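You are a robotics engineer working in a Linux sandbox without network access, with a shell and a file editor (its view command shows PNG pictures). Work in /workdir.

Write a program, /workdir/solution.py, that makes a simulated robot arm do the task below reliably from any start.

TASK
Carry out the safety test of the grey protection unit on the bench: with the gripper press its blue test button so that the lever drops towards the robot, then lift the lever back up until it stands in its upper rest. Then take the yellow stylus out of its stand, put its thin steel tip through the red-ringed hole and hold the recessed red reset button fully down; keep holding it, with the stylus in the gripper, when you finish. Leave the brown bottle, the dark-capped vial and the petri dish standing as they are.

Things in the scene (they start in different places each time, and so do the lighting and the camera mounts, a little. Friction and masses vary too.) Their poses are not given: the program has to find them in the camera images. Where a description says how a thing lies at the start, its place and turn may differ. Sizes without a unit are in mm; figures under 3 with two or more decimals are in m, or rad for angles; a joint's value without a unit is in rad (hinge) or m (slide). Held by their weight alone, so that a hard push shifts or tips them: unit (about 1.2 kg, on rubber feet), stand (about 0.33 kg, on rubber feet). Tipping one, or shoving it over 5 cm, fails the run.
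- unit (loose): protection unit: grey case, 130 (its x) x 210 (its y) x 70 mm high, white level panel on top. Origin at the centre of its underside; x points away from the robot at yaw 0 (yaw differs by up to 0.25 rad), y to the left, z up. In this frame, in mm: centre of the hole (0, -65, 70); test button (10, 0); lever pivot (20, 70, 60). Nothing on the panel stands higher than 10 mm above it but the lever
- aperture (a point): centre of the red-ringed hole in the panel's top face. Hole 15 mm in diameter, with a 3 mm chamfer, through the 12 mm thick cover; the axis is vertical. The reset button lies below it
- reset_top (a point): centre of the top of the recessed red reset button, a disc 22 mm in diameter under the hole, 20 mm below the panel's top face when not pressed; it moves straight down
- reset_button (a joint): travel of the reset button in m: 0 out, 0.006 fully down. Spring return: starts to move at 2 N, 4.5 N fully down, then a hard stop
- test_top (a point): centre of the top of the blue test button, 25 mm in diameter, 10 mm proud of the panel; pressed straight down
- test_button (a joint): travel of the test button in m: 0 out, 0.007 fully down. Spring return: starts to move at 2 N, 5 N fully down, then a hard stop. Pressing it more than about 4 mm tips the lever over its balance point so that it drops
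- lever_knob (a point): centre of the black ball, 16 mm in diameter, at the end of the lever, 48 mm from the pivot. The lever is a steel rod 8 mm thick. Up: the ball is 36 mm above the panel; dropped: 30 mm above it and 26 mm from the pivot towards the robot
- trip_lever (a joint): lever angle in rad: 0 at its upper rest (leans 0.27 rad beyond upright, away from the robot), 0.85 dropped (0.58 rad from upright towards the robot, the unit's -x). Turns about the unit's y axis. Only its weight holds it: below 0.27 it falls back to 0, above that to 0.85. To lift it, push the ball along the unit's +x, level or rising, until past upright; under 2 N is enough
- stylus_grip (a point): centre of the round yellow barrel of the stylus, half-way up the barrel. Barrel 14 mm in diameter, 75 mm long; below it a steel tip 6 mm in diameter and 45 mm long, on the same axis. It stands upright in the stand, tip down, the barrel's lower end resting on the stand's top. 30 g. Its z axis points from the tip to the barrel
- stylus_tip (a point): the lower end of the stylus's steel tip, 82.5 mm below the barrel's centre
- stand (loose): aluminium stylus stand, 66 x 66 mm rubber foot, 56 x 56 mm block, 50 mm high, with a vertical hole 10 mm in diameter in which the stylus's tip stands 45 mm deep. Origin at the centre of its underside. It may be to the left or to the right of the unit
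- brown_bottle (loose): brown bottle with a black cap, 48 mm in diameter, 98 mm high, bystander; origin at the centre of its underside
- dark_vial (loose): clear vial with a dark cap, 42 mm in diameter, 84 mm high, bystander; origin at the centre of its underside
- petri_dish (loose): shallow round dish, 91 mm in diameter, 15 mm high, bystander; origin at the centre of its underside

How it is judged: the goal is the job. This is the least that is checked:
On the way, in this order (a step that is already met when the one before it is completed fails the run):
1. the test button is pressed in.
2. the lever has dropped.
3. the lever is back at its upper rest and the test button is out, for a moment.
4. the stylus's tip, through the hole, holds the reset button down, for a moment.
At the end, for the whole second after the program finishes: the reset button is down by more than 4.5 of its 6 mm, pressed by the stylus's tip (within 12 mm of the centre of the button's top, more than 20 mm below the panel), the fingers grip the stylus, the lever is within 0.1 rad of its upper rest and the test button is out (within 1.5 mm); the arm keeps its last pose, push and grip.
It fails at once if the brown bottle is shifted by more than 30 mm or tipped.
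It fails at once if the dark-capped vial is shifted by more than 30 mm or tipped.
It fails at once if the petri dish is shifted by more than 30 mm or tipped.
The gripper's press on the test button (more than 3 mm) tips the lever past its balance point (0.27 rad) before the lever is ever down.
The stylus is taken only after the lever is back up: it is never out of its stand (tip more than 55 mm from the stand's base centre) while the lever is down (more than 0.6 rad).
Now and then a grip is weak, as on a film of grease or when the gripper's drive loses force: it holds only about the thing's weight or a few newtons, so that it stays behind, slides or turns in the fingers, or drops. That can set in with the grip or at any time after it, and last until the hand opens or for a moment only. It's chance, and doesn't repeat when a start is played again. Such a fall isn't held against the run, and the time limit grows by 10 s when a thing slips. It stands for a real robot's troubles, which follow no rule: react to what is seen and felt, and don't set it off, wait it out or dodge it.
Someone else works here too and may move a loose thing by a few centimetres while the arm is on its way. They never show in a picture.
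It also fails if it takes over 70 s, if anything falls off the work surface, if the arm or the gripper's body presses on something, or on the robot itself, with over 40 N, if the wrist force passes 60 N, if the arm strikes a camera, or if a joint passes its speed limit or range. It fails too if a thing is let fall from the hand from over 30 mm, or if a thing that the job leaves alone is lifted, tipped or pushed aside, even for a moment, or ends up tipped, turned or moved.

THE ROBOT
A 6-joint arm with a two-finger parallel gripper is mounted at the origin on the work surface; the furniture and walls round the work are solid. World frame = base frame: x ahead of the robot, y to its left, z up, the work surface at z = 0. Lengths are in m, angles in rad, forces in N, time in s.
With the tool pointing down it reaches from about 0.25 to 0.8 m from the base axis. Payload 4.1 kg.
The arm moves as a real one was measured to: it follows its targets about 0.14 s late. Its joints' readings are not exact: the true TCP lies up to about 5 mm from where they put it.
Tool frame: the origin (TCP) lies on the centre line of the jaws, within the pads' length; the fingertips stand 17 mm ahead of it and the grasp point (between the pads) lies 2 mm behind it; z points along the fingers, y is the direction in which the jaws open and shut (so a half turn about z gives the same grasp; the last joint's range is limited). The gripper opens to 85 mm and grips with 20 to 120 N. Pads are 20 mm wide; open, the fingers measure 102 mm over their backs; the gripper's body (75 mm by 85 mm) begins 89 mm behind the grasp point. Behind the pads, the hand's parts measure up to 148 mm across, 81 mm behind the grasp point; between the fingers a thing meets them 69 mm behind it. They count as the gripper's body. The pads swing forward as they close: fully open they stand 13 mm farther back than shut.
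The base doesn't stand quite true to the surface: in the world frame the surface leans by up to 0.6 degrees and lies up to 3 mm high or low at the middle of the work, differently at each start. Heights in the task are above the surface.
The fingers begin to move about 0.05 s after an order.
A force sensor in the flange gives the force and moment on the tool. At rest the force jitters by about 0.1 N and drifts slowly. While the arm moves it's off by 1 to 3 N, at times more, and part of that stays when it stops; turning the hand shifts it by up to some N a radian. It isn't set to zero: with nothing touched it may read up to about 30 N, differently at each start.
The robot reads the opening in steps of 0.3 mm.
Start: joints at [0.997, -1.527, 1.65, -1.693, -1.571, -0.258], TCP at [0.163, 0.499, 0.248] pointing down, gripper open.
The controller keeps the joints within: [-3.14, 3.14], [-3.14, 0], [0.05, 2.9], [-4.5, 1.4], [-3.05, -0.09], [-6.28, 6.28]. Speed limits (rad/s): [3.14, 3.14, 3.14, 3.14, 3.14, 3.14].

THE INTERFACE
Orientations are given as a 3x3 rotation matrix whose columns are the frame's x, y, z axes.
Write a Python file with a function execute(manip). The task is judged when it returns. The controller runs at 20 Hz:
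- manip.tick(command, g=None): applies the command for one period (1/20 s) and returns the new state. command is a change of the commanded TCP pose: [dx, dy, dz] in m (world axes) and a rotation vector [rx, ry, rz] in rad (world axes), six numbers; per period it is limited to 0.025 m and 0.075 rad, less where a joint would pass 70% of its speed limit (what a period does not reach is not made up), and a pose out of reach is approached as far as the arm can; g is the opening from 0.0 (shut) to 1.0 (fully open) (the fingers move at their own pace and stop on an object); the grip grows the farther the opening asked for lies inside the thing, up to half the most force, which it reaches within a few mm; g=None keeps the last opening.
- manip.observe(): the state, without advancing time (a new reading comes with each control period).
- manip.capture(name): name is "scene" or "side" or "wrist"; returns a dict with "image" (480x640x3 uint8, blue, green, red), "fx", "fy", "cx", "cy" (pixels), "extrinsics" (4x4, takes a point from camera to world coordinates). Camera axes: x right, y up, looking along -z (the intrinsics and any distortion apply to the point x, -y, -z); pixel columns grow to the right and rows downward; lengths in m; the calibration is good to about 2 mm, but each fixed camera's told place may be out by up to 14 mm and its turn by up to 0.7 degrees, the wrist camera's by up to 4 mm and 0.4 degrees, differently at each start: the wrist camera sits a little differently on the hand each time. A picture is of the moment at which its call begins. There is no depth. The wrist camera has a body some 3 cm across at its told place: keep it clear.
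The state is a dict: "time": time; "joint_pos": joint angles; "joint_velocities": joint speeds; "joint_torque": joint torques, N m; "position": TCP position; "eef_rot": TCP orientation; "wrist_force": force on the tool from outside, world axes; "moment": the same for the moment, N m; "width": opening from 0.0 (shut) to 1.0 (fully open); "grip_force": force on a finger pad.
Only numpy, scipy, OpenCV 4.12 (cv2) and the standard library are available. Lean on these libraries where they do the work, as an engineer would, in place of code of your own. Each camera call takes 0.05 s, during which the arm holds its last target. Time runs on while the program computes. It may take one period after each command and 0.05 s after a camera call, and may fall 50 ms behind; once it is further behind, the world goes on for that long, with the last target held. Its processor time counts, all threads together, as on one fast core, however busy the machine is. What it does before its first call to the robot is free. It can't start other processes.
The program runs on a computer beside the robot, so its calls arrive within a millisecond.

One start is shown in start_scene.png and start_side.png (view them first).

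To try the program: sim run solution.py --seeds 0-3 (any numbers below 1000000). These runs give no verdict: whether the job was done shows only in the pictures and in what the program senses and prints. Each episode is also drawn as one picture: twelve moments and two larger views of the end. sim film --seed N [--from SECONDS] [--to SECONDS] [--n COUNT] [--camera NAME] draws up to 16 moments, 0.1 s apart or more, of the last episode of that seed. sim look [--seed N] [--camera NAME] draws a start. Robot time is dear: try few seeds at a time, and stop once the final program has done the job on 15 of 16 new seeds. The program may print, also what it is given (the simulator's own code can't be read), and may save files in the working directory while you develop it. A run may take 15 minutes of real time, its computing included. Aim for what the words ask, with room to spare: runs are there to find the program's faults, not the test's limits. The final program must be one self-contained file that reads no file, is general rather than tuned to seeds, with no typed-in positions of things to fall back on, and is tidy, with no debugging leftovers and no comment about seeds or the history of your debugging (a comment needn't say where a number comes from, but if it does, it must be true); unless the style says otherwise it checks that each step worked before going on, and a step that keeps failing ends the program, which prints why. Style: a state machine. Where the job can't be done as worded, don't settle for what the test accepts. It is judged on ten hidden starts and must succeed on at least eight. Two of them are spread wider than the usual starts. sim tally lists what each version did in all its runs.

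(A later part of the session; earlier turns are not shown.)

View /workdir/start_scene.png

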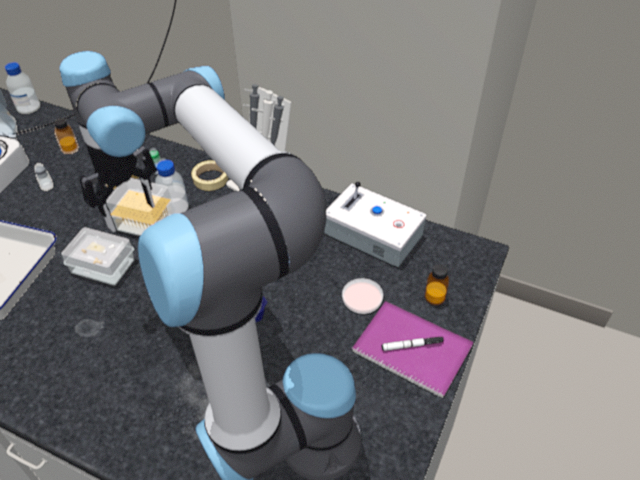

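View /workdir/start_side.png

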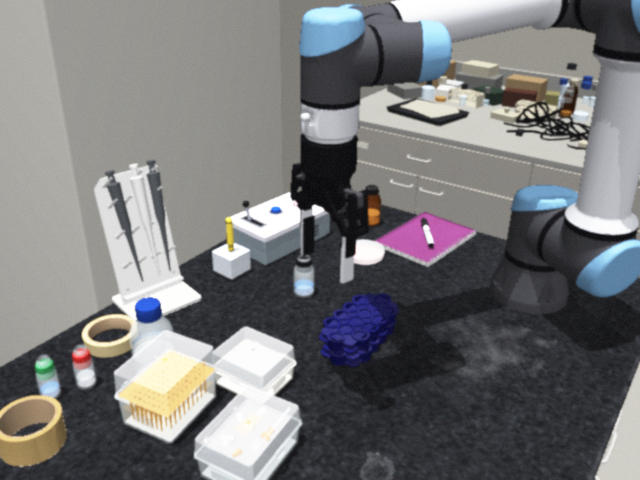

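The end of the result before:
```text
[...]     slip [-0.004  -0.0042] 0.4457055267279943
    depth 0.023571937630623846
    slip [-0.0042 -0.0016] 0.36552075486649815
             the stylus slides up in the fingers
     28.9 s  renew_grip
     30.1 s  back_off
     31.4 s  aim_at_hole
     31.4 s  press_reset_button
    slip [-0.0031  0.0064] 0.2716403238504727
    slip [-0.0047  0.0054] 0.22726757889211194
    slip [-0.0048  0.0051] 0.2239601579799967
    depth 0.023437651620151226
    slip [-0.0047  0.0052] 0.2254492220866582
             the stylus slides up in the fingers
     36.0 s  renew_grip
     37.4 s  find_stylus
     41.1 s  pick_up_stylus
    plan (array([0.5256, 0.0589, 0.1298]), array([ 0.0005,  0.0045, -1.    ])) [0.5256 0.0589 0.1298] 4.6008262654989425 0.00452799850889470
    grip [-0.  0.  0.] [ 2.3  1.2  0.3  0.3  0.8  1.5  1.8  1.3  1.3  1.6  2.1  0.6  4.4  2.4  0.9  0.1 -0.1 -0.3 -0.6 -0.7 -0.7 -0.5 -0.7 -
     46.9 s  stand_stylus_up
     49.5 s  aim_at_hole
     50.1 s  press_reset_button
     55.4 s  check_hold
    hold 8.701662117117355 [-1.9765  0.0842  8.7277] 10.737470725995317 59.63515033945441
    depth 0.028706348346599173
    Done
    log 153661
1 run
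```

```bash
cd /workdir; cat > e9.py <<'E'
import ed
from ed import *
rep("    if min(up, down) > 0.75 * max(up, down):","    if max(up, down) < 85 or min(up, down) > 0.75 * max(up, down):")
rep('''"""'up' or 'down', by where the black ball is seen, or None."""''','''"""'up' or 'down', by which place shows the black ball and which the bright panel; None if unclear."""''')
rep('''                self.unit = unit
                lever = lever_position(view, unit)
                if lever is not None:
''','''                shift, self.unit = np.linalg.norm((unit - self.unit)[:2]), unit
                lever = lever_position(view, unit)
                if lever is not None and shift < 0.008:
''')
rep("UNIT_VIEWPOINTS = [(0.005, -0.042, 0.19), (0.015, -0.030, 0.26), (0.0, -0.075, 0.26)]","UNIT_VIEWPOINTS = [(0.005, -0.042, 0.19), (0.010, -0.035, 0.21), (0.015, -0.030, 0.26), (0.0, -0.075, 0.26)]")
rep('''        if tilt < SLANT and axis[0] > 0:''','''        if tilt < 0.05:
            attitudes.insert(0, (self.arm.yaw, 0.0))
        elif tilt < SLANT and axis[0] > 0:''')
save()
E
python3 e9.py; cp solution.py with_dev.py; grep -v '#DEV' with_dev.py | sed -n '1,$p' | cat -n | sed -n '1,420p' | cut -c1-135 > /tmp/a.txt; cat /tmp/a.txt
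```

```bash
cd /workdir; grep -v '#DEV' with_dev.py | cat -n | sed -n '421,$p'
```

```text
     1	"""Safety test of the protection unit: test button, lever, then the reset button with the stylus.
     2	
     3	A state machine (class Job). All things are found with the wrist camera, whose mount is
     4	calibrated on the unit's own markings. The camera is kept on the robot's side of the hand,
     5	away from the wall. Lengths are in m, angles in rad, forces in N.
     6	"""
     7	from collections import Counter
     8	from itertools import combinations
     9	
    10	import cv2
    11	import numpy as np
    12	from scipy.optimize import least_squares
    13	from scipy.spatial.transform import Rotation
    14	
    15	UP = np.array([0.0, 0.0, 1.0])
    16	PERIOD = 0.05
    17	ATTEMPTS = 5
    18	
    19	# The hand.
    20	FINGERTIP = 0.017
    21	HALF_PAD = 0.010
    22	PAD_SWING = 0.002  # how much farther back the pads stand at the opening NARROW than on the barrel
    23	SHUT, NARROW, AJAR, OPEN = 0.0, 0.32, 0.45, 1.0
    24	# Cross-sections of the hand and wrist at the opening NARROW: z, half size in x, half size in y.
    25	HAND_SECTIONS = np.array([(0.017, 0.011, 0.022), (-0.015, 0.011, 0.023), (-0.035, 0.018, 0.042),
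    26	                          (-0.075, 0.020, 0.072), (-0.090, 0.020, 0.072), (-0.091, 0.038, 0.043),
    27	                          (-0.200, 0.045, 0.045), (-0.240, 0.060, 0.060), (-0.330, 0.060, 0.060)])
    28	CAMERA = np.array([0.070, -0.018, -0.171])
    29	
    30	# The workplace: the wall, the clutter on the left, and where the raised hand can turn freely.
    31	WALL_X, CLUTTER_Y = 0.650, 0.480
    32	FREE_LOW, FREE_HIGH = (0.34, -0.20), (0.54, 0.30)
    33	YAW_RANGE = (-1.9, 5.0)
    34	SURVEY_POINTS = [(0.48, 0.10, 0.36), (0.46, -0.03, 0.36), (0.44, 0.24, 0.38), (0.52, 0.10, 0.42)]
    35	
    36	# The unit, in its own frame. Its pose is (x, y, z, yaw).
    37	HOLE = np.array([0.0, -0.065, 0.070])
    38	TEST_TOP = np.array([0.010, 0.0, 0.080])
    39	TEST_TRAVEL = 0.007
    40	RESET_DEPTH, RESET_TRAVEL = 0.020, 0.006
    41	PIVOT = np.array([0.020, 0.070, 0.060])
    42	BALL_RADIUS = 0.008
    43	BALL_UP = PIVOT + 0.048 * np.array([np.sin(0.27), 0.0, np.cos(0.27)])
    44	BALL_DOWN = PIVOT + 0.048 * np.array([-np.sin(0.58), 0.0, np.cos(0.58)])
    45	UNIT_VIEWPOINTS = [(0.005, -0.042, 0.19), (0.010, -0.035, 0.21), (0.015, -0.030, 0.26), (0.0, -0.075, 0.26)]
    46	CALIBRATION_VIEWS = [((-0.03, -0.10, 0.22), 0.5 * np.pi), ((-0.005, -0.08, 0.19), 0.75 * np.pi),
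    47	                     ((0.010, -0.042, 0.17), np.pi)]
    48	# Coloured marks on the panel: test button, ring round the hole, two lamps.
    49	MARK_RADII = {"blue": 0.013, "red": 0.014, "green": 0.003, "orange": 0.003}
    50	MARKS = np.array([(0.010, 0.0, 0.076), HOLE, (0.0468, 0.0, 0.071), (0.0468, -0.065, 0.071)])
    51	UNIT_HALF_SIZE = np.array([0.065, 0.105, 0.070])
    52	LAYING_PLACE = np.array([-0.040, -0.050, 0.077])
    53	
    54	# The stylus. Its pose is the barrel's centre and the direction from there to the tip.
    55	BARREL_RADIUS, BARREL_HALF, TIP_DISTANCE = 0.007, 0.0375, 0.0825
    56	STANDING_HEIGHT = 0.0875
    57	GRIP_BELOW_CENTRE = 0.008
    58	CARRY_HEIGHT = 0.120
    59	HOVER = 0.038
    60	HOLD_FORCE = 9.5
    61	SLANT = 0.78  # most lean of the hand over a fallen stylus
    62	SLANTED = 0.3  # a grip with the stylus turned more than this from the fingers' direction
    63	STEEP = 1.15  # a fallen stylus nearer than this to upright is propped up, tip down
    64	
    65	# Lower and upper HSV bounds. Glare makes the barrel paler and brighter.
    66	COLOURS = {
    67	    "blue": [((100, 86, 40), (120, 255, 255))],
    68	    "red": [((172, 86, 40), (180, 255, 255)), ((0, 86, 40), (5, 255, 255))],
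    69	    "green": [((50, 55, 40), (85, 255, 255))],
    70	    "orange": [((6, 86, 40), (19, 255, 255))],
    71	    "yellow": [((19, saturation, value), (33, 255, 255)) for saturation, value in ((110, 45), (86, 68), (68, 90), (54, 120))],
    72	    "pale blue": [((98, 35, 85), (112, 130, 255))],
    73	    "white": [((0, 0, 105), (180, 50, 255))],
    74	}
    75	# Bottle, vial, dish: colour, height and radius range of the coloured patch; radius and height of the thing.
    76	BYSTANDERS = [("orange", 0.030, (0.015, 0.042), 0.030, 0.098),
    77	              ("pale blue", 0.020, (0.009, 0.030), 0.028, 0.084),
    78	              ("white", 0.012, (0.040, 0.050), 0.046, 0.015)]
    79	
    80	ANGLES = np.linspace(0, 2 * np.pi, 24, endpoint=False)
    81	CIRCLE = np.c_[np.cos(ANGLES), np.sin(ANGLES)]
    82	
    83	
    84	class Failure(Exception):
    85	    """The job can't go on."""
    86	
    87	
    88	# ---------------------------------------------------------------- geometry
    89	
    90	def normalised(vector):
    91	    return vector / np.linalg.norm(vector)
    92	
    93	
    94	def rotation(rotvec):
    95	    return Rotation.from_rotvec(rotvec).as_matrix()
    96	
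    97	
    98	def hand_rotation(yaw, lean):
    99	    """Fingers down with the camera towards `yaw`, then leant over to the camera's side."""
   100	    return rotation(yaw * UP) @ np.diag([1.0, -1.0, -1.0]) @ rotation([0.0, -lean, 0.0])
   101	
   102	
   103	def on_unit(unit, points):
   104	    return np.asarray(points) @ rotation(unit[3] * UP).T + unit[:3]
   105	
   106	
   107	def barrel_rims(centre, axis, eye):
   108	    """Points on both ends of the yellow barrel. Seen end-on, a black ring hides its last 3 mm."""
   109	    across = normalised(np.cross(axis, np.eye(3)[np.argmin(np.abs(axis))]))
   110	    rim = centre + BARREL_RADIUS * CIRCLE @ np.array([across, np.cross(axis, across)])
   111	    hidden = np.interp(normalised(centre - eye) @ axis, (0.6, 0.8), (0.0, 0.003))
   112	    return np.r_[rim - BARREL_HALF * axis, rim + (BARREL_HALF - hidden) * axis]
   113	
   114	
   115	def held_pose(held):
   116	    """Centre and axis in the tool frame of a stylus held at (x, z, turn about the jaws' axis)."""
   117	    return np.array([held[0], 0.0, held[1]]), np.array([np.sin(held[2]), 0.0, np.cos(held[2])])
   118	
   119	
   120	def in_free_space(point, z):
   121	    return np.r_[np.clip(point[:2], FREE_LOW, FREE_HIGH), z]
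   122	
   123	
   124	def hand_points():
   125	    """Points that fill the hand, the wrist and the camera, in the tool frame."""
   126	    depths, half_x, half_y = HAND_SECTIONS[::-1].T
   127	    grid = np.array([(x, y) for x in np.linspace(-1, 1, 5) for y in np.linspace(-1, 1, 11)])
   128	    sections = [np.c_[grid * (np.interp(z, depths, half_x), np.interp(z, depths, half_y)), np.full(len(grid), z)]
   129	                for z in np.arange(depths[-1], depths[0], -0.006)]
   130	    return np.concatenate(sections + [CAMERA + 0.02 * np.r_[np.eye(3), -np.eye(3)]])
   131	
   132	
   133	def clearance(points, unit, posts):
   134	    """Least distance from the points to the wall, the clutter, the unit and posts (x, y, radius, top)."""
   135	    local = (points - unit[:3]) @ rotation(unit[3] * UP)
   136	    gaps = [WALL_X - points[:, 0], CLUTTER_Y - points[:, 1], (np.abs(local) - UNIT_HALF_SIZE).max(axis=1)]
   137	    for x, y, radius, top in posts:
   138	        gaps.append(np.maximum(np.hypot(points[:, 0] - x, points[:, 1] - y) - radius, points[:, 2] - top))
   139	    return min(gap.min() for gap in gaps)
   140	
   141	
   142	def low_grip(line_point, rot, below):
   143	    """TCP position that puts the pads' lowest corner (or edge) `below` under a point."""
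   144	    corner = np.array([-HALF_PAD * np.clip(5 * rot[2, 0], -1, 1), 0.0, FINGERTIP])
   145	    return line_point - below * UP - rot @ corner
   146	
   147	
   148	# ---------------------------------------------------------------- vision
   149	
   150	class View:
   151	    """A wrist picture. `mount` corrects the camera's told pose (shift, rotation vector)."""
   152	
   153	    def __init__(self, shot, mount):
   154	        self.hsv = cv2.cvtColor(shot["image"], cv2.COLOR_BGR2HSV)
   155	        self.focal = np.array([shot["fx"], -shot["fy"]])
   156	        self.centre = np.array([shot["cx"], shot["cy"]])
   157	        self.told = np.array(shot["extrinsics"])
   158	        self.remount(mount)
   159	
   160	    def remount(self, mount):
   161	        self.rot = self.told[:3, :3] @ rotation(mount[3:])
   162	        self.pos = self.told[:3, 3] + self.told[:3, :3] @ mount[:3]
   163	
   164	    def project(self, points):
   165	        local = (points - self.pos) @ self.rot
   166	        return self.centre + self.focal * local[..., :2] / -local[..., 2:]
   167	
   168	    def at_height(self, pixels, z):
   169	        rays = (pixels - self.centre) / self.focal @ self.rot[:, :2].T - self.rot[:, 2]
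   170	        return self.pos + rays * (z - self.pos[2]) / rays[..., 2:]
   171	
   172	    def brightness(self, points):
   173	        pixels = self.project(points).astype(np.float32).reshape(1, -1, 2)
   174	        return cv2.remap(self.hsv, pixels, None, cv2.INTER_LINEAR)[0, :, 2].astype(float)
   175	
   176	    def hulls(self, colour, bridge=1):
   177	        """Convex outlines of the patches of a colour, with gaps under `bridge` pixels closed."""
   178	        mask = sum(cv2.inRange(self.hsv, low, high) for low, high in COLOURS[colour])
   179	        mask = cv2.morphologyEx(mask, cv2.MORPH_CLOSE, np.ones((bridge, bridge), np.uint8))
   180	        contours = cv2.findContours(mask, cv2.RETR_EXTERNAL, cv2.CHAIN_APPROX_SIMPLE)[0]
   181	        hulls = [cv2.convexHull(contour)[:, 0] for contour in contours]
   182	        return [hull for hull in hulls if cv2.contourArea(hull) >= 3]
   183	
   184	    def patches(self, colour, z, least, most):
   185	        """Centres of the patches of a colour whose mean radius, if at height z, lies in a range."""
   186	        centres = []
   187	        for hull in self.hulls(colour):
   188	            flat = cv2.moments((1000 * self.at_height(hull, z)[:, :2]).astype(np.float32))
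   189	            if least < np.sqrt(flat["m00"] / np.pi) / 1000 < most:
   190	                centres.append(np.r_[np.array([flat["m10"], flat["m01"]]) / flat["m00"] / 1000, z])
   191	        return centres
   192	
   193	    def marks(self, colour, z):
   194	        return self.patches(colour, z, MARK_RADII[colour] - 0.0026, MARK_RADII[colour] + 0.0018)
   195	
   196	    def barrel_outlines(self):
   197	        """Yellow patches, largest first, each as its extent in the directions of CIRCLE."""
   198	        hulls = sorted(self.hulls("yellow", bridge=9), key=cv2.contourArea, reverse=True)
   199	        return [(hull @ CIRCLE.T).max(axis=0) + 0.4 for hull in hulls[:4] if cv2.contourArea(hull) > 60]
   200	
   201	
   202	def outline_middle(outline):
   203	    return 2 * outline @ CIRCLE / len(CIRCLE)
   204	
   205	
   206	def outline_errors(view, outline, centre, axis):
   207	    return (view.project(barrel_rims(centre, axis, view.pos)) @ CIRCLE.T).max(axis=0) - outline
   208	
   209	
   210	def find_marks(view, ground):
   211	    """Rough pose of the unit and the pixels of its marks (NaN if hidden); None under three marks."""
   212	    discs = [view.marks(colour, mark[2] + ground) for colour, mark in zip(MARK_RADII, MARKS)]
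   213	    best, best_count = None, 2
   214	    for i, j in ((0, 1), (0, 3), (1, 2)):
   215	        span = complex(*(MARKS[j] - MARKS[i])[:2])
   216	        for a in discs[i]:
   217	            for b in discs[j]:
   218	                seen = complex(*(b - a)[:2])
   219	                if abs(abs(seen) - abs(span)) > 0.005:
   220	                    continue
   221	                yaw = np.angle(seen / span)
   222	                unit = np.r_[a - rotation(yaw * UP) @ MARKS[i], yaw]
   223	                pixels = np.full((len(MARKS), 2), np.nan)
   224	                for k, expected in enumerate(on_unit(unit, MARKS)):
   225	                    for point in discs[k]:
   226	                        if np.linalg.norm(point - expected) < 0.005:
   227	                            pixels[k] = view.project(point)
   228	                count = np.isfinite(pixels[:, 0]).sum()
   229	                if count > best_count:
   230	                    best, best_count = (unit, pixels), count
   231	    return best
   232	
   233	
   234	def mark_errors(view, pixels, unit):
   235	    return np.nan_to_num(view.project(on_unit(unit, MARKS)) - pixels).ravel()
   236	
   237	
   238	def fit_unit(view, ground):
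   239	    """Pose of the unit, standing at the known height `ground`, or None."""
   240	    found = find_marks(view, ground)
   241	    if found is None:
   242	        return None
   243	    rough, pixels = found
   244	    fit = least_squares(lambda x: mark_errors(view, pixels, np.insert(x, 2, ground)),
   245	                        np.delete(rough, 2), loss="soft_l1", f_scale=0.5, x_scale=(1, 1, 20))
   246	    return np.insert(fit.x, 2, ground)
   247	
   248	
   249	def fit_mount(sightings, unit):
   250	    """Camera mount and unit pose that agree with all (view, pixels), and the worst error in pixels."""
   251	    prior_weights = np.repeat([0.2 / 0.003, 0.2 / 0.005], 3)
   252	
   253	    def errors(x):
   254	        for view, _ in sightings:
   255	            view.remount(x[:6])
   256	        return np.concatenate([prior_weights * x[:6]] + [mark_errors(*s, x[6:]) for s in sightings])
   257	
   258	    fit = least_squares(errors, np.r_[np.zeros(6), unit], method="lm")
   259	    return fit.x[:6], fit.x[6:], np.abs(fit.fun[6:]).max()
   260	
   261	
   262	def lever_position(view, unit):
   263	    """'up' or 'down', by which place shows the black ball and which the bright panel; None if unclear."""
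   264	    disc = np.c_[np.r_[CIRCLE, CIRCLE / 2] * 0.7 * BALL_RADIUS, np.zeros(2 * len(CIRCLE))]
   265	    up, down = (view.brightness(on_unit(unit, ball + disc)).mean() for ball in (BALL_UP, BALL_DOWN))
   266	    if max(up, down) < 85 or min(up, down) > 0.75 * max(up, down):
   267	        return None
   268	    return "up" if up < down else "down"
   269	
   270	
   271	def fit_barrel(sightings, centre, axis, centre_doubt, axis_doubt):
   272	    """Stylus pose near a guess that fits all (view, outline), and the mean error in pixels."""
   273	    doubts = np.r_[centre_doubt, axis_doubt]
   274	
   275	    def pose(x):
   276	        return centre + x[:3] * doubts[:3], normalised(axis + x[3:] * doubts[3:])
   277	
   278	    def errors(x):
   279	        return np.concatenate([x] + [outline_errors(*sighting, *pose(x)) for sighting in sightings])
   280	
   281	    fit = least_squares(errors, np.zeros(6), max_nfev=15, ftol=1e-3)
   282	    return *pose(fit.x), np.abs(fit.fun[6:]).mean()
   283	
   284	
   285	def fit_standing(view, height):
   286	    """Centre and axis of the stylus if it is seen standing (it may lean a little) at about this height."""
   287	    for outline in view.barrel_outlines():
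   288	        guess = view.at_height(outline_middle(outline), height)
   289	        centre, axis, error = fit_barrel([(view, outline)], guess, -UP, (0.05, 0.05, 0.003), (0.1, 0.1, 0.1))
   290	        if error < 0.8 and abs(centre[2] - height) < 0.012 and np.hypot(*axis[:2]) < 0.16:
   291	            return centre, axis
   292	    return None
   293	
   294	
   295	def nearest_outline(view, point):
   296	    return min(view.barrel_outlines(), default=None,
   297	               key=lambda outline: np.linalg.norm(outline_middle(outline) - view.project(point)))
   298	
   299	
   300	def fit_fallen(views, rough):
   301	    """Centre and axis of the stylus, in any attitude, from two views of about this place; or None."""
   302	    sightings = [(view, nearest_outline(view, rough)) for view in views]
   303	    if any(outline is None for _, outline in sightings):
   304	        return None
   305	    view, outline = sightings[0]
   306	    middle = outline_middle(outline)
   307	    longest = CIRCLE[np.argmax(outline + np.roll(outline, len(CIRCLE) // 2))]
   308	    guess = view.at_height(middle, rough[2])
   309	    level = normalised(view.at_height(middle + longest, rough[2]) - guess)
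   310	    fits = [fit_barrel(sightings, guess, normalised(level + slope * UP), (0.05,) * 3, (1.0,) * 3)
   311	            for slope in (0.0, 1.0, -1.0)]
   312	    centre, axis, error = min(fits, key=lambda fit: fit[2])
   313	    if error > 0.8:
   314	        return None
   315	    if abs(axis[2]) > np.cos(STEEP):
   316	        backwards = axis[2] > 0
   317	    else:
   318	        backwards = sum(tip_contrast(v, centre, -axis) - tip_contrast(v, centre, axis) for v in views) > 0
   319	    if abs(axis[2]) < 0.06:
   320	        axis = normalised(axis * (1.0, 1.0, 0.0))
   321	    return centre, -axis if backwards else axis
   322	
   323	
   324	def tip_contrast(view, centre, axis):
   325	    """How clearly a thin rod stands out from its background beyond this end of the barrel."""
   326	    line = centre + np.linspace(0.042, 0.076, 18)[:, None] * axis
   327	    across = 0.006 * normalised(np.cross(axis, view.pos - centre))
   328	    rod, left, right = (view.brightness(line + side * across) for side in (0, -1, 1))
   329	    return np.minimum(np.abs(rod - left), np.abs(rod - right)).mean()
   330	
   331	
   332	def slipped(held, pivot, slide, turn):
   333	    """`held` after sliding along the stylus's axis and turning about a point of the tool frame."""
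   334	    centre, axis = held_pose(held)
   335	    centre = pivot + rotation([0.0, turn, 0.0]) @ (centre + slide * axis - pivot)
   336	    return np.array([centre[0], centre[2], held[2] + turn])
   337	
   338	
   339	def fit_held(view, state, held, hidden, pivot, slide_doubt):
   340	    """How the stylus lies in the fingers, having slipped from `held`; None if it can't be made out.
   341	
   342	    `hidden` is what the fingers hid of its outline then. That is mostly the sides, so the fit goes by the ends.
   343	    In a slanted grip only the end near the tip is in plain view, which shows sliding but not turning.
   344	    """
   345	    slanted = held[2] > SLANTED
   346	    doubts = np.array([slide_doubt, 1e-4 if slanted else 0.1])
   347	
   348	    def in_world(x):
   349	        centre, axis = held_pose(slipped(held, pivot, *x * doubts))
   350	        return state["position"] + state["eef_rot"] @ centre, state["eef_rot"] @ axis
   351	
   352	    centre, axis = in_world(np.zeros(2))
   353	    outline = nearest_outline(view, centre)
   354	    if outline is None:
   355	        return None
   356	    tipwards = CIRCLE @ normalised(view.project(centre + 0.01 * axis) - view.project(centre))
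   357	    weights = 1.0 * (tipwards > 0.98) if slanted else np.where(np.abs(tipwards) > 0.96, 1.0, 0.1)
   358	    fit = least_squares(lambda x: np.r_[weights * (outline_errors(view, outline, *in_world(x)) - hidden), x],
   359	                        np.zeros(2), max_nfev=10, ftol=1e-3)
   360	    error = np.abs(fit.fun[:len(CIRCLE)]).sum() / weights.sum()
   361	    plausible = error < 5.0 and (np.abs(fit.x * doubts) < (0.065, 0.6)).all()
   362	    return slipped(held, pivot, *fit.x * doubts) if plausible else None
   363	
   364	
   365	# ---------------------------------------------------------------- motion
   366	
   367	class Arm:
   368	    """Keeps the commanded pose of the hand (position, yaw, lean) and moves it smoothly."""
   369	
   370	    def __init__(self, manip):
   371	        self.manip = manip
   372	        self.state = manip.observe()
   373	        self.target = np.array(self.state["position"])
   374	        self.rot = np.array(self.state["eef_rot"])
   375	        self.yaw, self.lean = np.arctan2(self.rot[1, 0], self.rot[0, 0]), 0.0
   376	
   377	    @property
   378	    def position(self):
   379	        return np.array(self.state["position"])
   380	
   381	    @property
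   382	    def force(self):
   383	        return np.array(self.state["wrist_force"])
   384	
   385	    def step(self, target, opening=None):
   386	        rot = hand_rotation(self.yaw, self.lean)
   387	        turn = Rotation.from_matrix(rot @ self.rot.T).as_rotvec()
   388	        self.state = self.manip.tick(np.r_[target - self.target, turn], opening)
   389	        self.target, self.rot = np.array(target), rot
   390	
   391	    def wait(self, periods, opening=None):
   392	        """Holds the pose and returns the mean force meanwhile."""
   393	        forces = []
   394	        for _ in range(periods):
   395	            self.step(self.target, opening)
   396	            forces.append(self.force)
   397	        return np.mean(forces, axis=0)
   398	
   399	    def settle(self):
   400	        for _ in range(12):
   401	            self.wait(1)
   402	            if np.abs(self.state["joint_velocities"]).max() < 0.006:
   403	                break
   404	
   405	    def move(self, goal, yaw=None, lean=None, opening=None, speed=0.4, via=None, limit=None, settle=True):
   406	        """Moves to `goal`, curving towards `via`. Stops and returns False at a force over `limit`."""
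   407	        yaw, lean = self.yaw if yaw is None else yaw, self.lean if lean is None else lean
   408	        if abs(yaw - self.yaw) > 0.6 and max(abs(lean), abs(self.lean)) > 0.25:
   409	            # A leaning hand would swing the wrist round into the wall, so it turns upright.
   410	            self.move(self.target, lean=0.0, opening=opening, settle=False)
   411	            self.move(goal, yaw, opening=opening, speed=speed, settle=False)
   412	            via = None
   413	        start, goal, before = self.target, np.asarray(goal, float), self.force
   414	        via = (start + goal) / 2 if via is None else via
   415	        angles = np.array([self.yaw, self.lean])
   416	        turn = (yaw, lean) - angles
   417	        length = 2 * max(np.linalg.norm(via - start), np.linalg.norm(goal - via))
   418	        duration = np.pi / 2 * max(length / speed, np.hypot(turn[0] / 1.4, turn[1] / 1.0))
   419	        periods = int(np.ceil(max(duration, 1.6 * np.sqrt(length)) / PERIOD)) + 1
   420	        for s in (1 - np.cos(np.linspace(0, np.pi, periods + 1)[1:])) / 2:
```

```text
   421	            self.yaw, self.lean = angles + s * turn
   422	            self.step((1 - s) ** 2 * start + 2 * s * (1 - s) * via + s ** 2 * goal, opening)
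   423	            if limit is not None and np.linalg.norm(self.force - before) > limit:
   424	                self.step(self.position)  # takes back what the lagging arm has not yet followed
   425	                return False
   426	        if settle:
   427	            self.settle()
   428	        return True
   429	
   430	    def rise(self, z, **options):
   431	        self.move(np.r_[self.target[:2], max(z, self.target[2])], **options)
   432	
   433	    def feel_down(self, lowest, stop_force, alarm=lambda: False):
   434	        """Creeps down, giving way sideways, until something resists, `lowest` is reached or `alarm` is true.
   435	
   436	        Returns the height at which it resisted (None if nothing did) and the unloaded force reading.
   437	        """
   438	        unloaded = self.wait(3)
   439	        periods = 0
   440	        while self.target[2] > lowest:
   441	            periods += 1
   442	            load = self.force - unloaded
   443	            if load[2] > stop_force:
   444	                height = self.position[2]
   445	                self.step(np.r_[self.target[:2], height - 0.0003])
   446	                return height, unloaded
   447	            if periods % 5 == 0 and alarm():
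   448	                break
   449	            sideways = max(np.linalg.norm(load[:2]), 3.0)
   450	            give = load[:2] / sideways * min((sideways - 3.0) * 2e-4, 0.0005)
   451	            self.step(self.target + np.r_[give, -0.0007 if load[2] < 1.5 else -0.0004])
   452	        return None, unloaded
   453	
   454	    def push(self, force, unloaded):
   455	        """Adjusts the push on a hard stop to `force`."""
   456	        self.wait(2)
   457	        for _ in range(8):
   458	            lacking = force - (self.force - unloaded)[2]
   459	            self.step(self.target - np.clip(lacking * 1.5e-5, -0.0002, 0.0002) * UP)
   460	
   461	    def nearest_yaw(self, yaw):
   462	        """The same heading, as near to the present one as the last joint's range allows."""
   463	        options = [y for y in yaw + 2 * np.pi * np.arange(-2, 3) if YAW_RANGE[0] <= y <= YAW_RANGE[1]]
   464	        return min(options, key=lambda y: abs(y - self.yaw))
   465	
   466	
   467	# ---------------------------------------------------------------- the job
   468	
   469	class Job:
   470	    """Each state does one step, checks it and returns the next state (None when finished)."""
   471	
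   472	    def __init__(self, manip):
   473	        self.manip = manip
   474	        self.arm = Arm(manip)
   475	        self.mount = np.zeros(6)  # correction of the camera's told pose
   476	        self.unit = None          # pose of the unit
   477	        self.stand = None         # centre of the barrel when in the stand
   478	        self.fallen = None        # pose of the stylus after a fall
   479	        self.posts = []           # things to keep clear of when picking it up
   480	        self.gripped = None       # stylus in the fingers when they shut (see held_pose)
   481	        self.hidden = None        # what they hid of its outline then
   482	        self.held = None          # stylus in the fingers when last seen
   483	        self.unloaded = None      # force reading before the press on the reset button
   484	        self.misses = 0           # times the tip landed beside the hole
   485	        self.visits = Counter()
   486	        self.trouble = ""
   487	
   488	    def run(self):
   489	        state = self.find_unit
   490	        while state is not None:
   491	            name = state.__name__
   492	            self.visits[name] += 1
   493	            if self.visits[name] > ATTEMPTS:
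   494	                raise Failure(f"{name} was tried {ATTEMPTS} times; last trouble: {self.trouble}")
   495	            print(f"{self.arm.state['time']:5.1f} s  {name}")
   496	            state = state()
   497	
   498	    def setback(self, trouble, state):
   499	        self.trouble = trouble
   500	        print(f"         {trouble}")
   501	        return state
   502	
   503	    # ---- sensing
   504	
   505	    def look(self):
   506	        return View(self.manip.capture("wrist"), self.mount)
   507	
   508	    def sight_unit(self, lowest=0.0):
   509	        """Updates the unit's pose from above it and returns where the lever is."""
   510	        for x, y, z in UNIT_VIEWPOINTS:
   511	            self.arm.move(on_unit(self.unit, (x, y, max(z, lowest))), self.unit[3] + np.pi, 0.0)
   512	            view = self.look()
   513	            unit = fit_unit(view, self.unit[2])
   514	            if unit is not None:
   515	                shift, self.unit = np.linalg.norm((unit - self.unit)[:2]), unit
   516	                lever = lever_position(view, unit)
   517	                if lever is not None and shift < 0.008:
   518	                    return lever
   519	        raise Failure("can't make out the unit and its lever")
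   520	
   521	    def check_lever(self, lowest):
   522	        if self.sight_unit(lowest) != "up":
   523	            raise Failure("the lever has been knocked down while the stylus was out")
   524	
   525	    def sight_ring(self):
   526	        """Trims the unit's position by the ring round the hole; False if the ring is not near its place."""
   527	        hole = on_unit(self.unit, HOLE)
   528	        for ring in self.look().marks("red", hole[2]):
   529	            if np.linalg.norm(ring - hole) < 0.006:
   530	                self.unit[:3] += ring - hole
   531	                return True
   532	        return False
   533	
   534	    def sight_held(self, pivot=(0.0, 0.0, 0.0), slide_doubt=0.02):
   535	        """Updates the stylus's place in the fingers; returns how far its tip has slipped (inf if gone)."""
   536	        if not self.fingers_on_barrel():
   537	            return np.inf
   538	        state = self.manip.observe()
   539	        held = fit_held(self.look(), state, self.gripped, self.hidden, pivot, slide_doubt)
   540	        before = self.tip_offset()
   541	        if held is not None:
   542	            self.held = held
   543	        return np.linalg.norm(self.tip_offset() - before)
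   544	
   545	    def fingers_on_barrel(self):
   546	        return 0.035 < self.arm.state["width"] < 0.2
   547	
   548	    def grip_is_firm(self):
   549	        return self.arm.state["grip_force"] > 20.0
   550	
   551	    # ---- handling the stylus
   552	
   553	    def tip_offset(self):
   554	        """From the TCP to the stylus's tip, in the tool frame."""
   555	        centre, axis = held_pose(self.held)
   556	        return centre + TIP_DISTANCE * axis
   557	
   558	    def tip(self):
   559	        return self.arm.target + self.arm.rot @ self.tip_offset()
   560	
   561	    def aim_point(self):
   562	        """The hole; after a miss, a little before or behind it, the way in which the camera judges worst."""
   563	        trim = (0.0, 0.007, -0.007)[self.misses % 3]
   564	        return on_unit(self.unit, HOLE) + trim * hand_rotation(self.arm.yaw, 0.0)[:, 0]
   565	
   566	    def move_tip(self, point, yaw=None, **options):
   567	        """Brings the stylus's tip to a point, with the stylus as upright as the wall lets the hand hold it."""
   568	        yaw = self.arm.yaw if yaw is None else yaw
   569	        lean = max(self.held[2], min((point[0] + 0.07 - WALL_X) / 0.33, 0.0))
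   570	        return self.arm.move(point - hand_rotation(yaw, lean) @ self.tip_offset(), yaw, lean, **options)
   571	
   572	    def shut_on(self, centre, axis):
   573	        """Shuts the fingers on the stylus, which is at this pose; True if they have it as expected."""
   574	        position, rot = self.arm.position, self.arm.rot
   575	        centre, axis = (centre - position) @ rot, axis @ rot
   576	        self.gripped = self.held = np.array([centre[0], centre[2], np.arctan2(axis[0], axis[2])])
   577	        self.misses = 0
   578	        self.arm.wait(8, SHUT)
   579	        if self.fingers_on_barrel() and not self.grip_is_firm():
   580	            self.arm.wait(8, NARROW)
   581	            self.arm.wait(8, SHUT)
   582	        view = self.look()
   583	        centre, axis = held_pose(self.held)
   584	        centre, axis = position + rot @ centre, rot @ axis
   585	        outline = nearest_outline(view, centre)
   586	        if outline is None or not self.fingers_on_barrel():
   587	            return False
   588	        self.hidden = outline_errors(view, outline, centre, axis)
   589	        towards_tip = np.argmax(CIRCLE @ (view.project(centre + 0.01 * axis) - view.project(centre)))
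   590	        return abs(self.hidden[towards_tip]) < 10.0
   591	
   592	    # ---- states: test button and lever
   593	
   594	    def find_unit(self):
   595	        for point in SURVEY_POINTS:
   596	            self.arm.move(point, np.pi / 2, opening=OPEN, speed=0.45)
   597	            found = find_marks(self.look(), 0.0)
   598	            if found is not None:
   599	                self.unit = found[0]
   600	                return self.calibrate_camera
   601	        raise Failure("can't find the unit")
   602	
   603	    def calibrate_camera(self):
   604	        """Sees the panel with the hand turned three ways, which shows how the camera really sits."""
   605	        sightings = []
   606	        for viewpoint, turn in CALIBRATION_VIEWS:
   607	            self.arm.move(on_unit(self.unit, viewpoint), self.unit[3] + turn, opening=SHUT)
   608	            view = self.look()
   609	            found = find_marks(view, 0.0)
   610	            if found is None:
   611	                return self.setback("lost sight of the unit", self.find_unit)
   612	            self.unit = found[0]
   613	            sightings.append((view, found[1]))
   614	        mount, unit, error = fit_mount(sightings, self.unit)
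   615	        if error > 2.0 or np.linalg.norm(mount[:3]) > 0.009:
   616	            return self.setback("the pictures of the unit disagree", self.calibrate_camera)
   617	        self.mount, self.unit = mount, unit
   618	        return self.press_test_button
   619	
   620	    def press_test_button(self):
   621	        """Presses the button to its hard stop with the shut fingers."""
   622	        touching = on_unit(self.unit, TEST_TOP) + FINGERTIP * UP
   623	        stop = None
   624	        self.arm.move(touching + 0.035 * UP, self.unit[3] + np.pi)
   625	        if self.sight_ring() and self.arm.move(touching + 0.007 * UP, speed=0.1, limit=8.0) and self.sight_ring():
   626	            stop, _ = self.arm.feel_down(touching[2] - TEST_TRAVEL - 0.008, 8.0)
   627	            self.arm.wait(5)
   628	        self.arm.rise(touching[2] + 0.04, settle=False)
   629	        if self.sight_unit() != "down" or stop is None:
   630	            return self.setback("the test button was not pressed home or the lever is up", self.press_test_button)
   631	        # The hard stop tells the true height of the unit, and so of the camera.
   632	        too_low = stop + TEST_TRAVEL - touching[2]
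   633	        self.unit[2] += too_low
   634	        self.mount[:3] += too_low * self.look().told[2, :3]
   635	        return self.lift_lever
   636	
   637	    def lift_lever(self):
   638	        """Pushes the ball past upright with the edge of the shut fingers."""
   639	        height = BALL_DOWN[2] - 0.010 + FINGERTIP
   640	        behind = np.array([BALL_DOWN[0] - BALL_RADIUS - HALF_PAD - 0.010, PIVOT[1], height])
   641	        past_upright = np.array([PIVOT[0] - 0.001 - HALF_PAD, PIVOT[1], height])
   642	        self.arm.move(on_unit(self.unit, behind + 0.035 * UP), self.unit[3] + np.pi)
   643	        if self.sight_ring() and self.arm.move(on_unit(self.unit, behind), speed=0.1, limit=8.0):
   644	            self.arm.move(on_unit(self.unit, past_upright), speed=0.06, limit=8.0)
   645	        self.arm.rise(self.arm.target[2] + 0.045, settle=False)
   646	        if self.sight_unit() != "up":
   647	            return self.setback("the lever is still down", self.lift_lever)
   648	        return self.find_stylus
   649	
   650	    # ---- states: taking the stylus
   651	
   652	    def find_stylus(self):
   653	        """Looks for the stylus in its stand or, once it has been handled, wherever it fell."""
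   654	        self.arm.rise(0.2, settle=False)
   655	        for point in SURVEY_POINTS:
   656	            self.arm.move(point, np.pi, 0.0, opening=OPEN)
   657	            view = self.look()
   658	            standing = fit_standing(view, self.unit[2] + STANDING_HEIGHT)
   659	            if standing is not None and self.beside_unit(standing[0]):
   660	                self.stand = standing[0]
   661	                return self.grip_stylus
   662	            if self.held is not None and self.sight_fallen(view):
   663	                return self.pick_up_stylus
   664	        raise Failure("can't find the stylus")
   665	
   666	    def beside_unit(self, point):
   667	        local = (point - self.unit[:3]) @ rotation(self.unit[3] * UP)
   668	        return (np.abs(local) > UNIT_HALF_SIZE)[:2].any()
   669	
   670	    def grip_stylus(self):
   671	        """Comes down round the barrel, looking again at each stage, and shuts the fingers."""
   672	        yaw = np.pi + np.arctan2(self.stand[1], self.stand[0])
   673	        lean = np.clip((self.stand[0] + 0.075 - WALL_X) / 0.25, 0.0, 0.2)  # keeps the wrist off the wall
   674	        above, around = (0.085, 0.4, None), (-GRIP_BELOW_CENTRE, 0.15, 8.0)
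   675	        stage = above
   676	        for _ in range(2 * ATTEMPTS):
   677	            height, speed, limit = stage
   678	            goal = self.stand - height * hand_rotation(yaw, lean)[:, 2]
   679	            clear = self.arm.move(goal, yaw, lean, AJAR, speed, limit=limit)
   680	            seen = fit_standing(self.look(), self.unit[2] + STANDING_HEIGHT) if clear else None
   681	            if seen is None:
   682	                break
   683	            shift, self.stand = np.linalg.norm((seen[0] - self.stand)[:2]), seen[0]
   684	            if stage is above:
   685	                stage = around if shift < 0.008 else above
   686	            elif shift > 0.008:
   687	                break
   688	            elif shift < 0.002:
   689	                if self.shut_on(*seen):
   690	                    return self.draw_stylus
   691	                return self.setback("the fingers missed the stylus", self.release_in_stand)
   692	        return self.setback("the stylus is not where it was", self.find_stylus)
   693	
   694	    def draw_stylus(self):
   695	        """Lifts the stylus straight up; if it slips meanwhile, it goes straight back into the stand."""
   696	        start, seated, turn = self.arm.target, self.tip()[2], self.held[2]
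   697	        for lift, speed in ((0.022, 0.1), (self.unit[2] + CARRY_HEIGHT - seated, 0.2)):
   698	            self.arm.move(start + lift * UP, speed=speed)
   699	            slip = self.sight_held()
   700	            if slip == np.inf:
   701	                return self.setback("the stylus slid out of the fingers", self.find_stylus)
   702	            fits_back = lift < 0.03 or abs(self.held[2] - turn) < 0.04
   703	            if fits_back and (slip > 0.003 or not self.grip_is_firm()):
   704	                down = np.clip(self.tip()[2] - seated - 0.004, 0.0, lift)
   705	                if self.arm.move(self.arm.target - down * UP, speed=0.08, limit=5.0):
   706	                    return self.setback("the grip on the stylus is weak", self.release_in_stand)
   707	                self.arm.move(start + lift * UP, speed=speed)
   708	        return self.carry_stylus
   709	
   710	    def release_in_stand(self):
   711	        self.arm.wait(8, AJAR)
   712	        self.arm.rise(self.stand[2] + 0.085, settle=False)
   713	        return self.grip_stylus
   714	
   715	    def carry_stylus(self):
   716	        """Takes the stylus to above the hole, passing on the robot's side of the lever."""
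   717	        goal = on_unit(self.unit, np.r_[HOLE[:2], CARRY_HEIGHT])
   718	        left_of_lever = self.tip()[1] > on_unit(self.unit, PIVOT)[1]
   719	        via = np.r_[on_unit(self.unit, (-0.06, PIVOT[1], 0.0))[:2], self.arm.target[2]] if left_of_lever else None
   720	        self.move_tip(goal, self.unit[3] + np.pi, via=via, speed=0.35)
   721	        return self.aim_at_hole
   722	
   723	    # ---- states: the reset button
   724	
   725	    def aim_at_hole(self):
   726	        """Brings the tip over the hole, as both are seen from there."""
   727	        for _ in range(ATTEMPTS):
   728	            slip = self.sight_held()
   729	            if slip == np.inf:
   730	                return self.setback("the stylus has fallen", self.find_stylus)
   731	            hover = self.aim_point() + HOVER * UP
   732	            if np.linalg.norm(self.tip() - hover) > 0.002:
   733	                self.move_tip(hover)
   734	            elif self.sight_ring():
   735	                return self.press_reset_button
   736	            else:
   737	                break
   738	        yaw = self.arm.yaw
   739	        height = CARRY_HEIGHT + np.linalg.norm(self.tip_offset())
   740	        self.arm.rise(height, settle=False)
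   741	        self.check_lever(height)
   742	        self.move_tip(on_unit(self.unit, HOLE) + 0.06 * UP, yaw)
   743	        return self.setback("the hole is not where it was", self.aim_at_hole)
   744	
   745	    def press_reset_button(self):
   746	        """Feels its way through the hole down to the button's hard stop, watching the stylus in the fingers."""
   747	        hole = self.aim_point()
   748	        if not self.move_tip(hole + 0.008 * UP, speed=0.1, limit=7.0):
   749	            self.misses += 1
   750	            return self.setback("the tip hit something above the hole", self.back_off)
   751	        reaches = [np.linalg.norm(self.tip_offset())]
   752	
   753	        def pushed_back():
   754	            gone = self.sight_held() == np.inf
   755	            reaches.append(np.linalg.norm(self.tip_offset()))
   756	            return gone or reaches[-1] < max(reaches) - 0.004
   757	
   758	        fingers_down = low_grip(hole, self.arm.rot, -0.004)[2]
   759	        stop, self.unloaded = self.arm.feel_down(fingers_down, 7.5, pushed_back)
   760	        if stop is not None:
   761	            self.arm.push(HOLD_FORCE, self.unloaded)
   762	            return self.check_hold
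   763	        if self.tip_on_button() and pushed_back():
   764	            return self.setback("the stylus slides up in the fingers", self.renew_grip)
   765	        return self.setback("the button's hard stop was not felt", self.back_off)
   766	
   767	    def tip_on_button(self):
   768	        """Whether the stylus is seen in the fingers with its tip as deep as the reset button."""
   769	        if self.sight_held() == np.inf:
   770	            return False
   771	        depth = on_unit(self.unit, HOLE)[2] - self.tip()[2]
   772	        return RESET_DEPTH - 0.008 < depth < RESET_DEPTH + RESET_TRAVEL + 0.010
   773	
   774	    def renew_grip(self):
   775	        """Grips afresh while the tip stands on the button, quicker than the stylus can topple.
   776	
   777	        If that has not helped, lets the stylus lean over in the hole and picks it up from there.
   778	        """
   779	        for _ in range(14):  # lets the button out first, or its spring would throw the stylus up
   780	            if (self.arm.force - self.unloaded)[2] < 1.5:
   781	                break
   782	            self.arm.step(self.arm.target + 0.0005 * UP)
   783	        self.arm.settle()
   784	        if self.visits["renew_grip"] > 1:
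   785	            self.arm.wait(12, OPEN)
   786	            return self.find_stylus
   787	        self.gripped = self.held
   788	        self.arm.wait(2, OPEN)
   789	        self.arm.wait(7, SHUT)
   790	        if self.sight_held(pivot=self.tip_offset(), slide_doubt=0.0003) == np.inf:
   791	            self.arm.wait(8, OPEN)
   792	            return self.setback("the stylus has toppled in the hole", self.find_stylus)
   793	        self.gripped = self.held
   794	        return self.back_off
   795	
   796	    def check_hold(self):
   797	        """Finishes if the tip is deep in the hole and the push stays well above the button's spring force."""
   798	        before = self.held
   799	        load = min((self.arm.wait(3) - self.unloaded)[2] for _ in range(3))
   800	        if not self.tip_on_button():
   801	            self.misses += 1
   802	            return self.setback("the tip is not on the reset button", self.back_off)
   803	        if load < 7.0 or not self.grip_is_firm() or np.linalg.norm((self.held - before)[:2]) > 0.003:
   804	            return self.setback("the push on the reset button does not last", self.renew_grip)
   805	        return None
   806	
   807	    def back_off(self):
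   808	        self.arm.rise(self.arm.target[2] + on_unit(self.unit, HOLE)[2] + HOVER - self.tip()[2], speed=0.1)
   809	        return self.aim_at_hole
   810	
   811	    # ---- states: a fallen stylus
   812	
   813	    def sight_fallen(self, overview):
   814	        """Measures the pose of the fallen stylus from two nearer views; False if it isn't in the overview."""
   815	        ground = self.unit[2]
   816	        self.unit = next(unit for unit in (fit_unit(overview, ground), self.unit) if unit is not None)
   817	        if lever_position(overview, self.unit) == "down":
   818	            self.check_lever(0.2)
   819	        self.posts = [(*self.stand[:2], 0.042, ground + 0.050),
   820	                      (*on_unit(self.unit, BALL_UP)[:2], 0.018, ground + 0.122)]
   821	        for colour, height, (least, most), radius, top in BYSTANDERS:
   822	            patches = overview.patches(colour, ground + height, least, most)
   823	            self.posts += [(*patch[:2], radius, ground + top) for patch in patches if self.beside_unit(patch)]
   824	        for rough in overview.patches("yellow", ground + 0.04, 0.007, 0.026):
   825	            if rough[1] > CLUTTER_Y:
   826	                continue
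   827	            x, y = np.clip(rough[:2] + (0.05, 0.045), FREE_LOW, (WALL_X - 0.08, FREE_HIGH[1]))
   828	            views = []
   829	            for point in ((x, y - 0.09, ground + 0.22), (x, y, ground + 0.22)):
   830	                self.arm.move(point)
   831	                views.append(self.look())
   832	            for pair in combinations(views + [overview], 2):
   833	                self.fallen = fit_fallen(pair, rough)
   834	                if self.fallen is not None:
   835	                    return True
   836	        return False
   837	
   838	    def plan_pick(self):
   839	        """Position, yaw and lean for a grip that points as nearly to the tip as there is room for."""
   840	        centre, axis = self.fallen
   841	        heading, tilt = np.arctan2(axis[1], axis[0]), np.arccos(-axis[2])
   842	        attitudes = [(heading, -min(tilt, lean)) for lean in (SLANT, 0.62, 0.3, 0.0)]
   843	        if tilt < 0.05:
   844	            attitudes.insert(0, (self.arm.yaw, 0.0))
   845	        elif tilt < SLANT and axis[0] > 0:
   846	            attitudes.insert(0, (heading + np.pi, tilt))
   847	        hand = hand_points()
   848	        for yaw, lean in attitudes:
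   849	            rot = hand_rotation(yaw, lean)
   850	            for along in (0.0, -0.012, 0.012, -0.024, 0.024):
   851	                point = centre + along * axis
   852	                position = point if tilt < STEEP else low_grip(point, rot, 0.004)
   853	                wrist_reach = np.linalg.norm((position - 0.27 * rot[:, 2])[:2])
   854	                if wrist_reach > 0.32 and clearance(position + hand @ rot.T, self.unit, self.posts) > 0.001:
   855	                    return position, self.arm.nearest_yaw(yaw), lean
   856	        raise Failure("the fallen stylus lies where the hand can't reach it without touching other things")
   857	
   858	    def pick_up_stylus(self):
   859	        position, yaw, lean = self.plan_pick()
   860	        centre, axis = self.fallen
   861	        steep = -axis[2] > np.cos(STEEP)
   862	        self.arm.move(in_free_space(centre, 0.2), yaw, opening=NARROW, settle=False)
   863	        self.arm.move(np.r_[position[:2], max(0.15, position[2] + 0.07)], lean=lean)
   864	        if not self.arm.move(position + (0.0 if steep else 0.009) * UP, speed=0.12, limit=7.0):
   865	            return self.setback("something is in the way of the fallen stylus", self.find_stylus)
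   866	        if not steep:
   867	            centre = self.feel_for_surface(centre, axis)
   868	        away = -axis if steep else UP
   869	        if not self.lift_off(centre, axis, away):
   870	            return self.setback("the fingers can't hold the fallen stylus", self.find_stylus)
   871	        self.arm.move(self.arm.target + 0.022 * away, speed=0.1, settle=False)
   872	        self.arm.rise(0.21, speed=0.25)
   873	        if self.sight_held() == np.inf:
   874	            return self.setback("the stylus has fallen again", self.find_stylus)
   875	        return self.regrip_on_panel if self.held[2] > 1.05 else self.stand_stylus_up
   876	
   877	    def feel_for_surface(self, centre, axis):
   878	        """Lowers the open fingertips onto what the stylus lies on and leaves them room to swing shut.
   879	
   880	        Returns the barrel's centre, with its height as felt if it lies flat.
   881	        """
   882	        corner_depth = low_grip(np.zeros(3), self.arm.rot, 0.0)[2]
   883	        expected = centre[2] - BARREL_RADIUS + corner_depth
   884	        height, _ = self.arm.feel_down(expected - 0.006, 3.0)
   885	        if height is None:
   886	            return centre
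   887	        self.arm.move(np.r_[self.arm.target[:2], height + PAD_SWING + 0.001])
   888	        lying_flat = abs(axis[2]) < 0.06 and abs(height + PAD_SWING - expected) < 0.004
   889	        return centre + (height + PAD_SWING - expected) * lying_flat * UP
   890	
   891	    def lift_off(self, centre, axis, away):
   892	        """Grips the stylus and lifts it a little, once more if it stays behind; False with open fingers if not."""
   893	        low = self.arm.target
   894	        for _ in range(2):
   895	            if self.arm.move(low, speed=0.06, limit=7.0) and self.shut_on(centre, axis):
   896	                self.arm.move(low + 0.012 * away, speed=0.1)
   897	                if self.sight_held() < 0.004 and self.grip_is_firm():
   898	                    return True
   899	            self.arm.wait(6, NARROW)
   900	        return False
   901	
   902	    def regrip_on_panel(self):
   903	        """Lays a crosswise stylus on the panel and grips it again with the fingers slanted along it."""
   904	        yaw = self.arm.nearest_yaw(self.unit[3] - np.pi / 2)
   905	        place = on_unit(self.unit, LAYING_PLACE)
   906	        level = self.held[2] - np.pi / 2
   907	        rot = hand_rotation(yaw, level)
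   908	        laid = place - rot @ held_pose(self.held)[0]
   909	        self.arm.move(in_free_space(self.arm.target, 0.21), lean=0.0, settle=False)
   910	        self.arm.move(np.r_[laid[:2], 0.19], yaw, settle=False)
   911	        self.arm.move(np.r_[laid[:2], 0.17], lean=level)
   912	        if self.sight_held() == np.inf:
   913	            return self.setback("the stylus has fallen again", self.find_stylus)
   914	        if not self.sight_ring():
   915	            self.check_lever(0.21)
   916	            return self.setback("the unit is not where it was", self.regrip_on_panel)
   917	        self.arm.move(laid + 0.008 * UP, speed=0.15, limit=7.0)
   918	        self.arm.feel_down(laid[2] - 0.008, 3.0)
   919	        centre, axis = held_pose(self.held)
   920	        centre, axis = self.arm.position + rot @ centre, normalised(rot @ axis * (1.0, 1.0, 0.0))
   921	        self.arm.wait(5, NARROW)
   922	        slanted = low_grip(centre, hand_rotation(yaw, -SLANT), 0.002)
   923	        self.arm.move(slanted, lean=-SLANT, via=(self.arm.target + slanted) / 2 + 0.004 * UP, limit=10.0)
   924	        centre = self.feel_for_surface(centre, axis)
   925	        if not self.lift_off(centre, axis, UP):
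   926	            return self.setback("the fingers can't hold the stylus on the panel", self.find_stylus)
   927	        self.arm.rise(0.19, speed=0.2, settle=False)
   928	        return self.stand_stylus_up
   929	
   930	    def stand_stylus_up(self):
   931	        """Turns the hand until the stylus hangs tip down over the hole; a leaning hand leans to the right."""
   932	        yaw = self.arm.nearest_yaw(1.47 * np.pi) if self.held[2] > SLANTED else self.unit[3] + np.pi
   933	        if abs(yaw - self.arm.yaw) > 0.6:
   934	            self.arm.move(in_free_space(self.arm.target, 0.22), lean=0.0, settle=False)
   935	            self.arm.move(in_free_space(on_unit(self.unit, HOLE), 0.22), yaw, settle=False)
   936	        self.move_tip(on_unit(self.unit, HOLE) + 0.06 * UP, yaw)
   937	        return self.aim_at_hole
   938	
   939	
   940	def execute(manip):
   941	    try:
   942	        Job(manip).run()
   943	        print("Done: the stylus holds the reset button down.")
   944	    except Failure as failure:
   945	        print(f"Stopped: {failure}")
```

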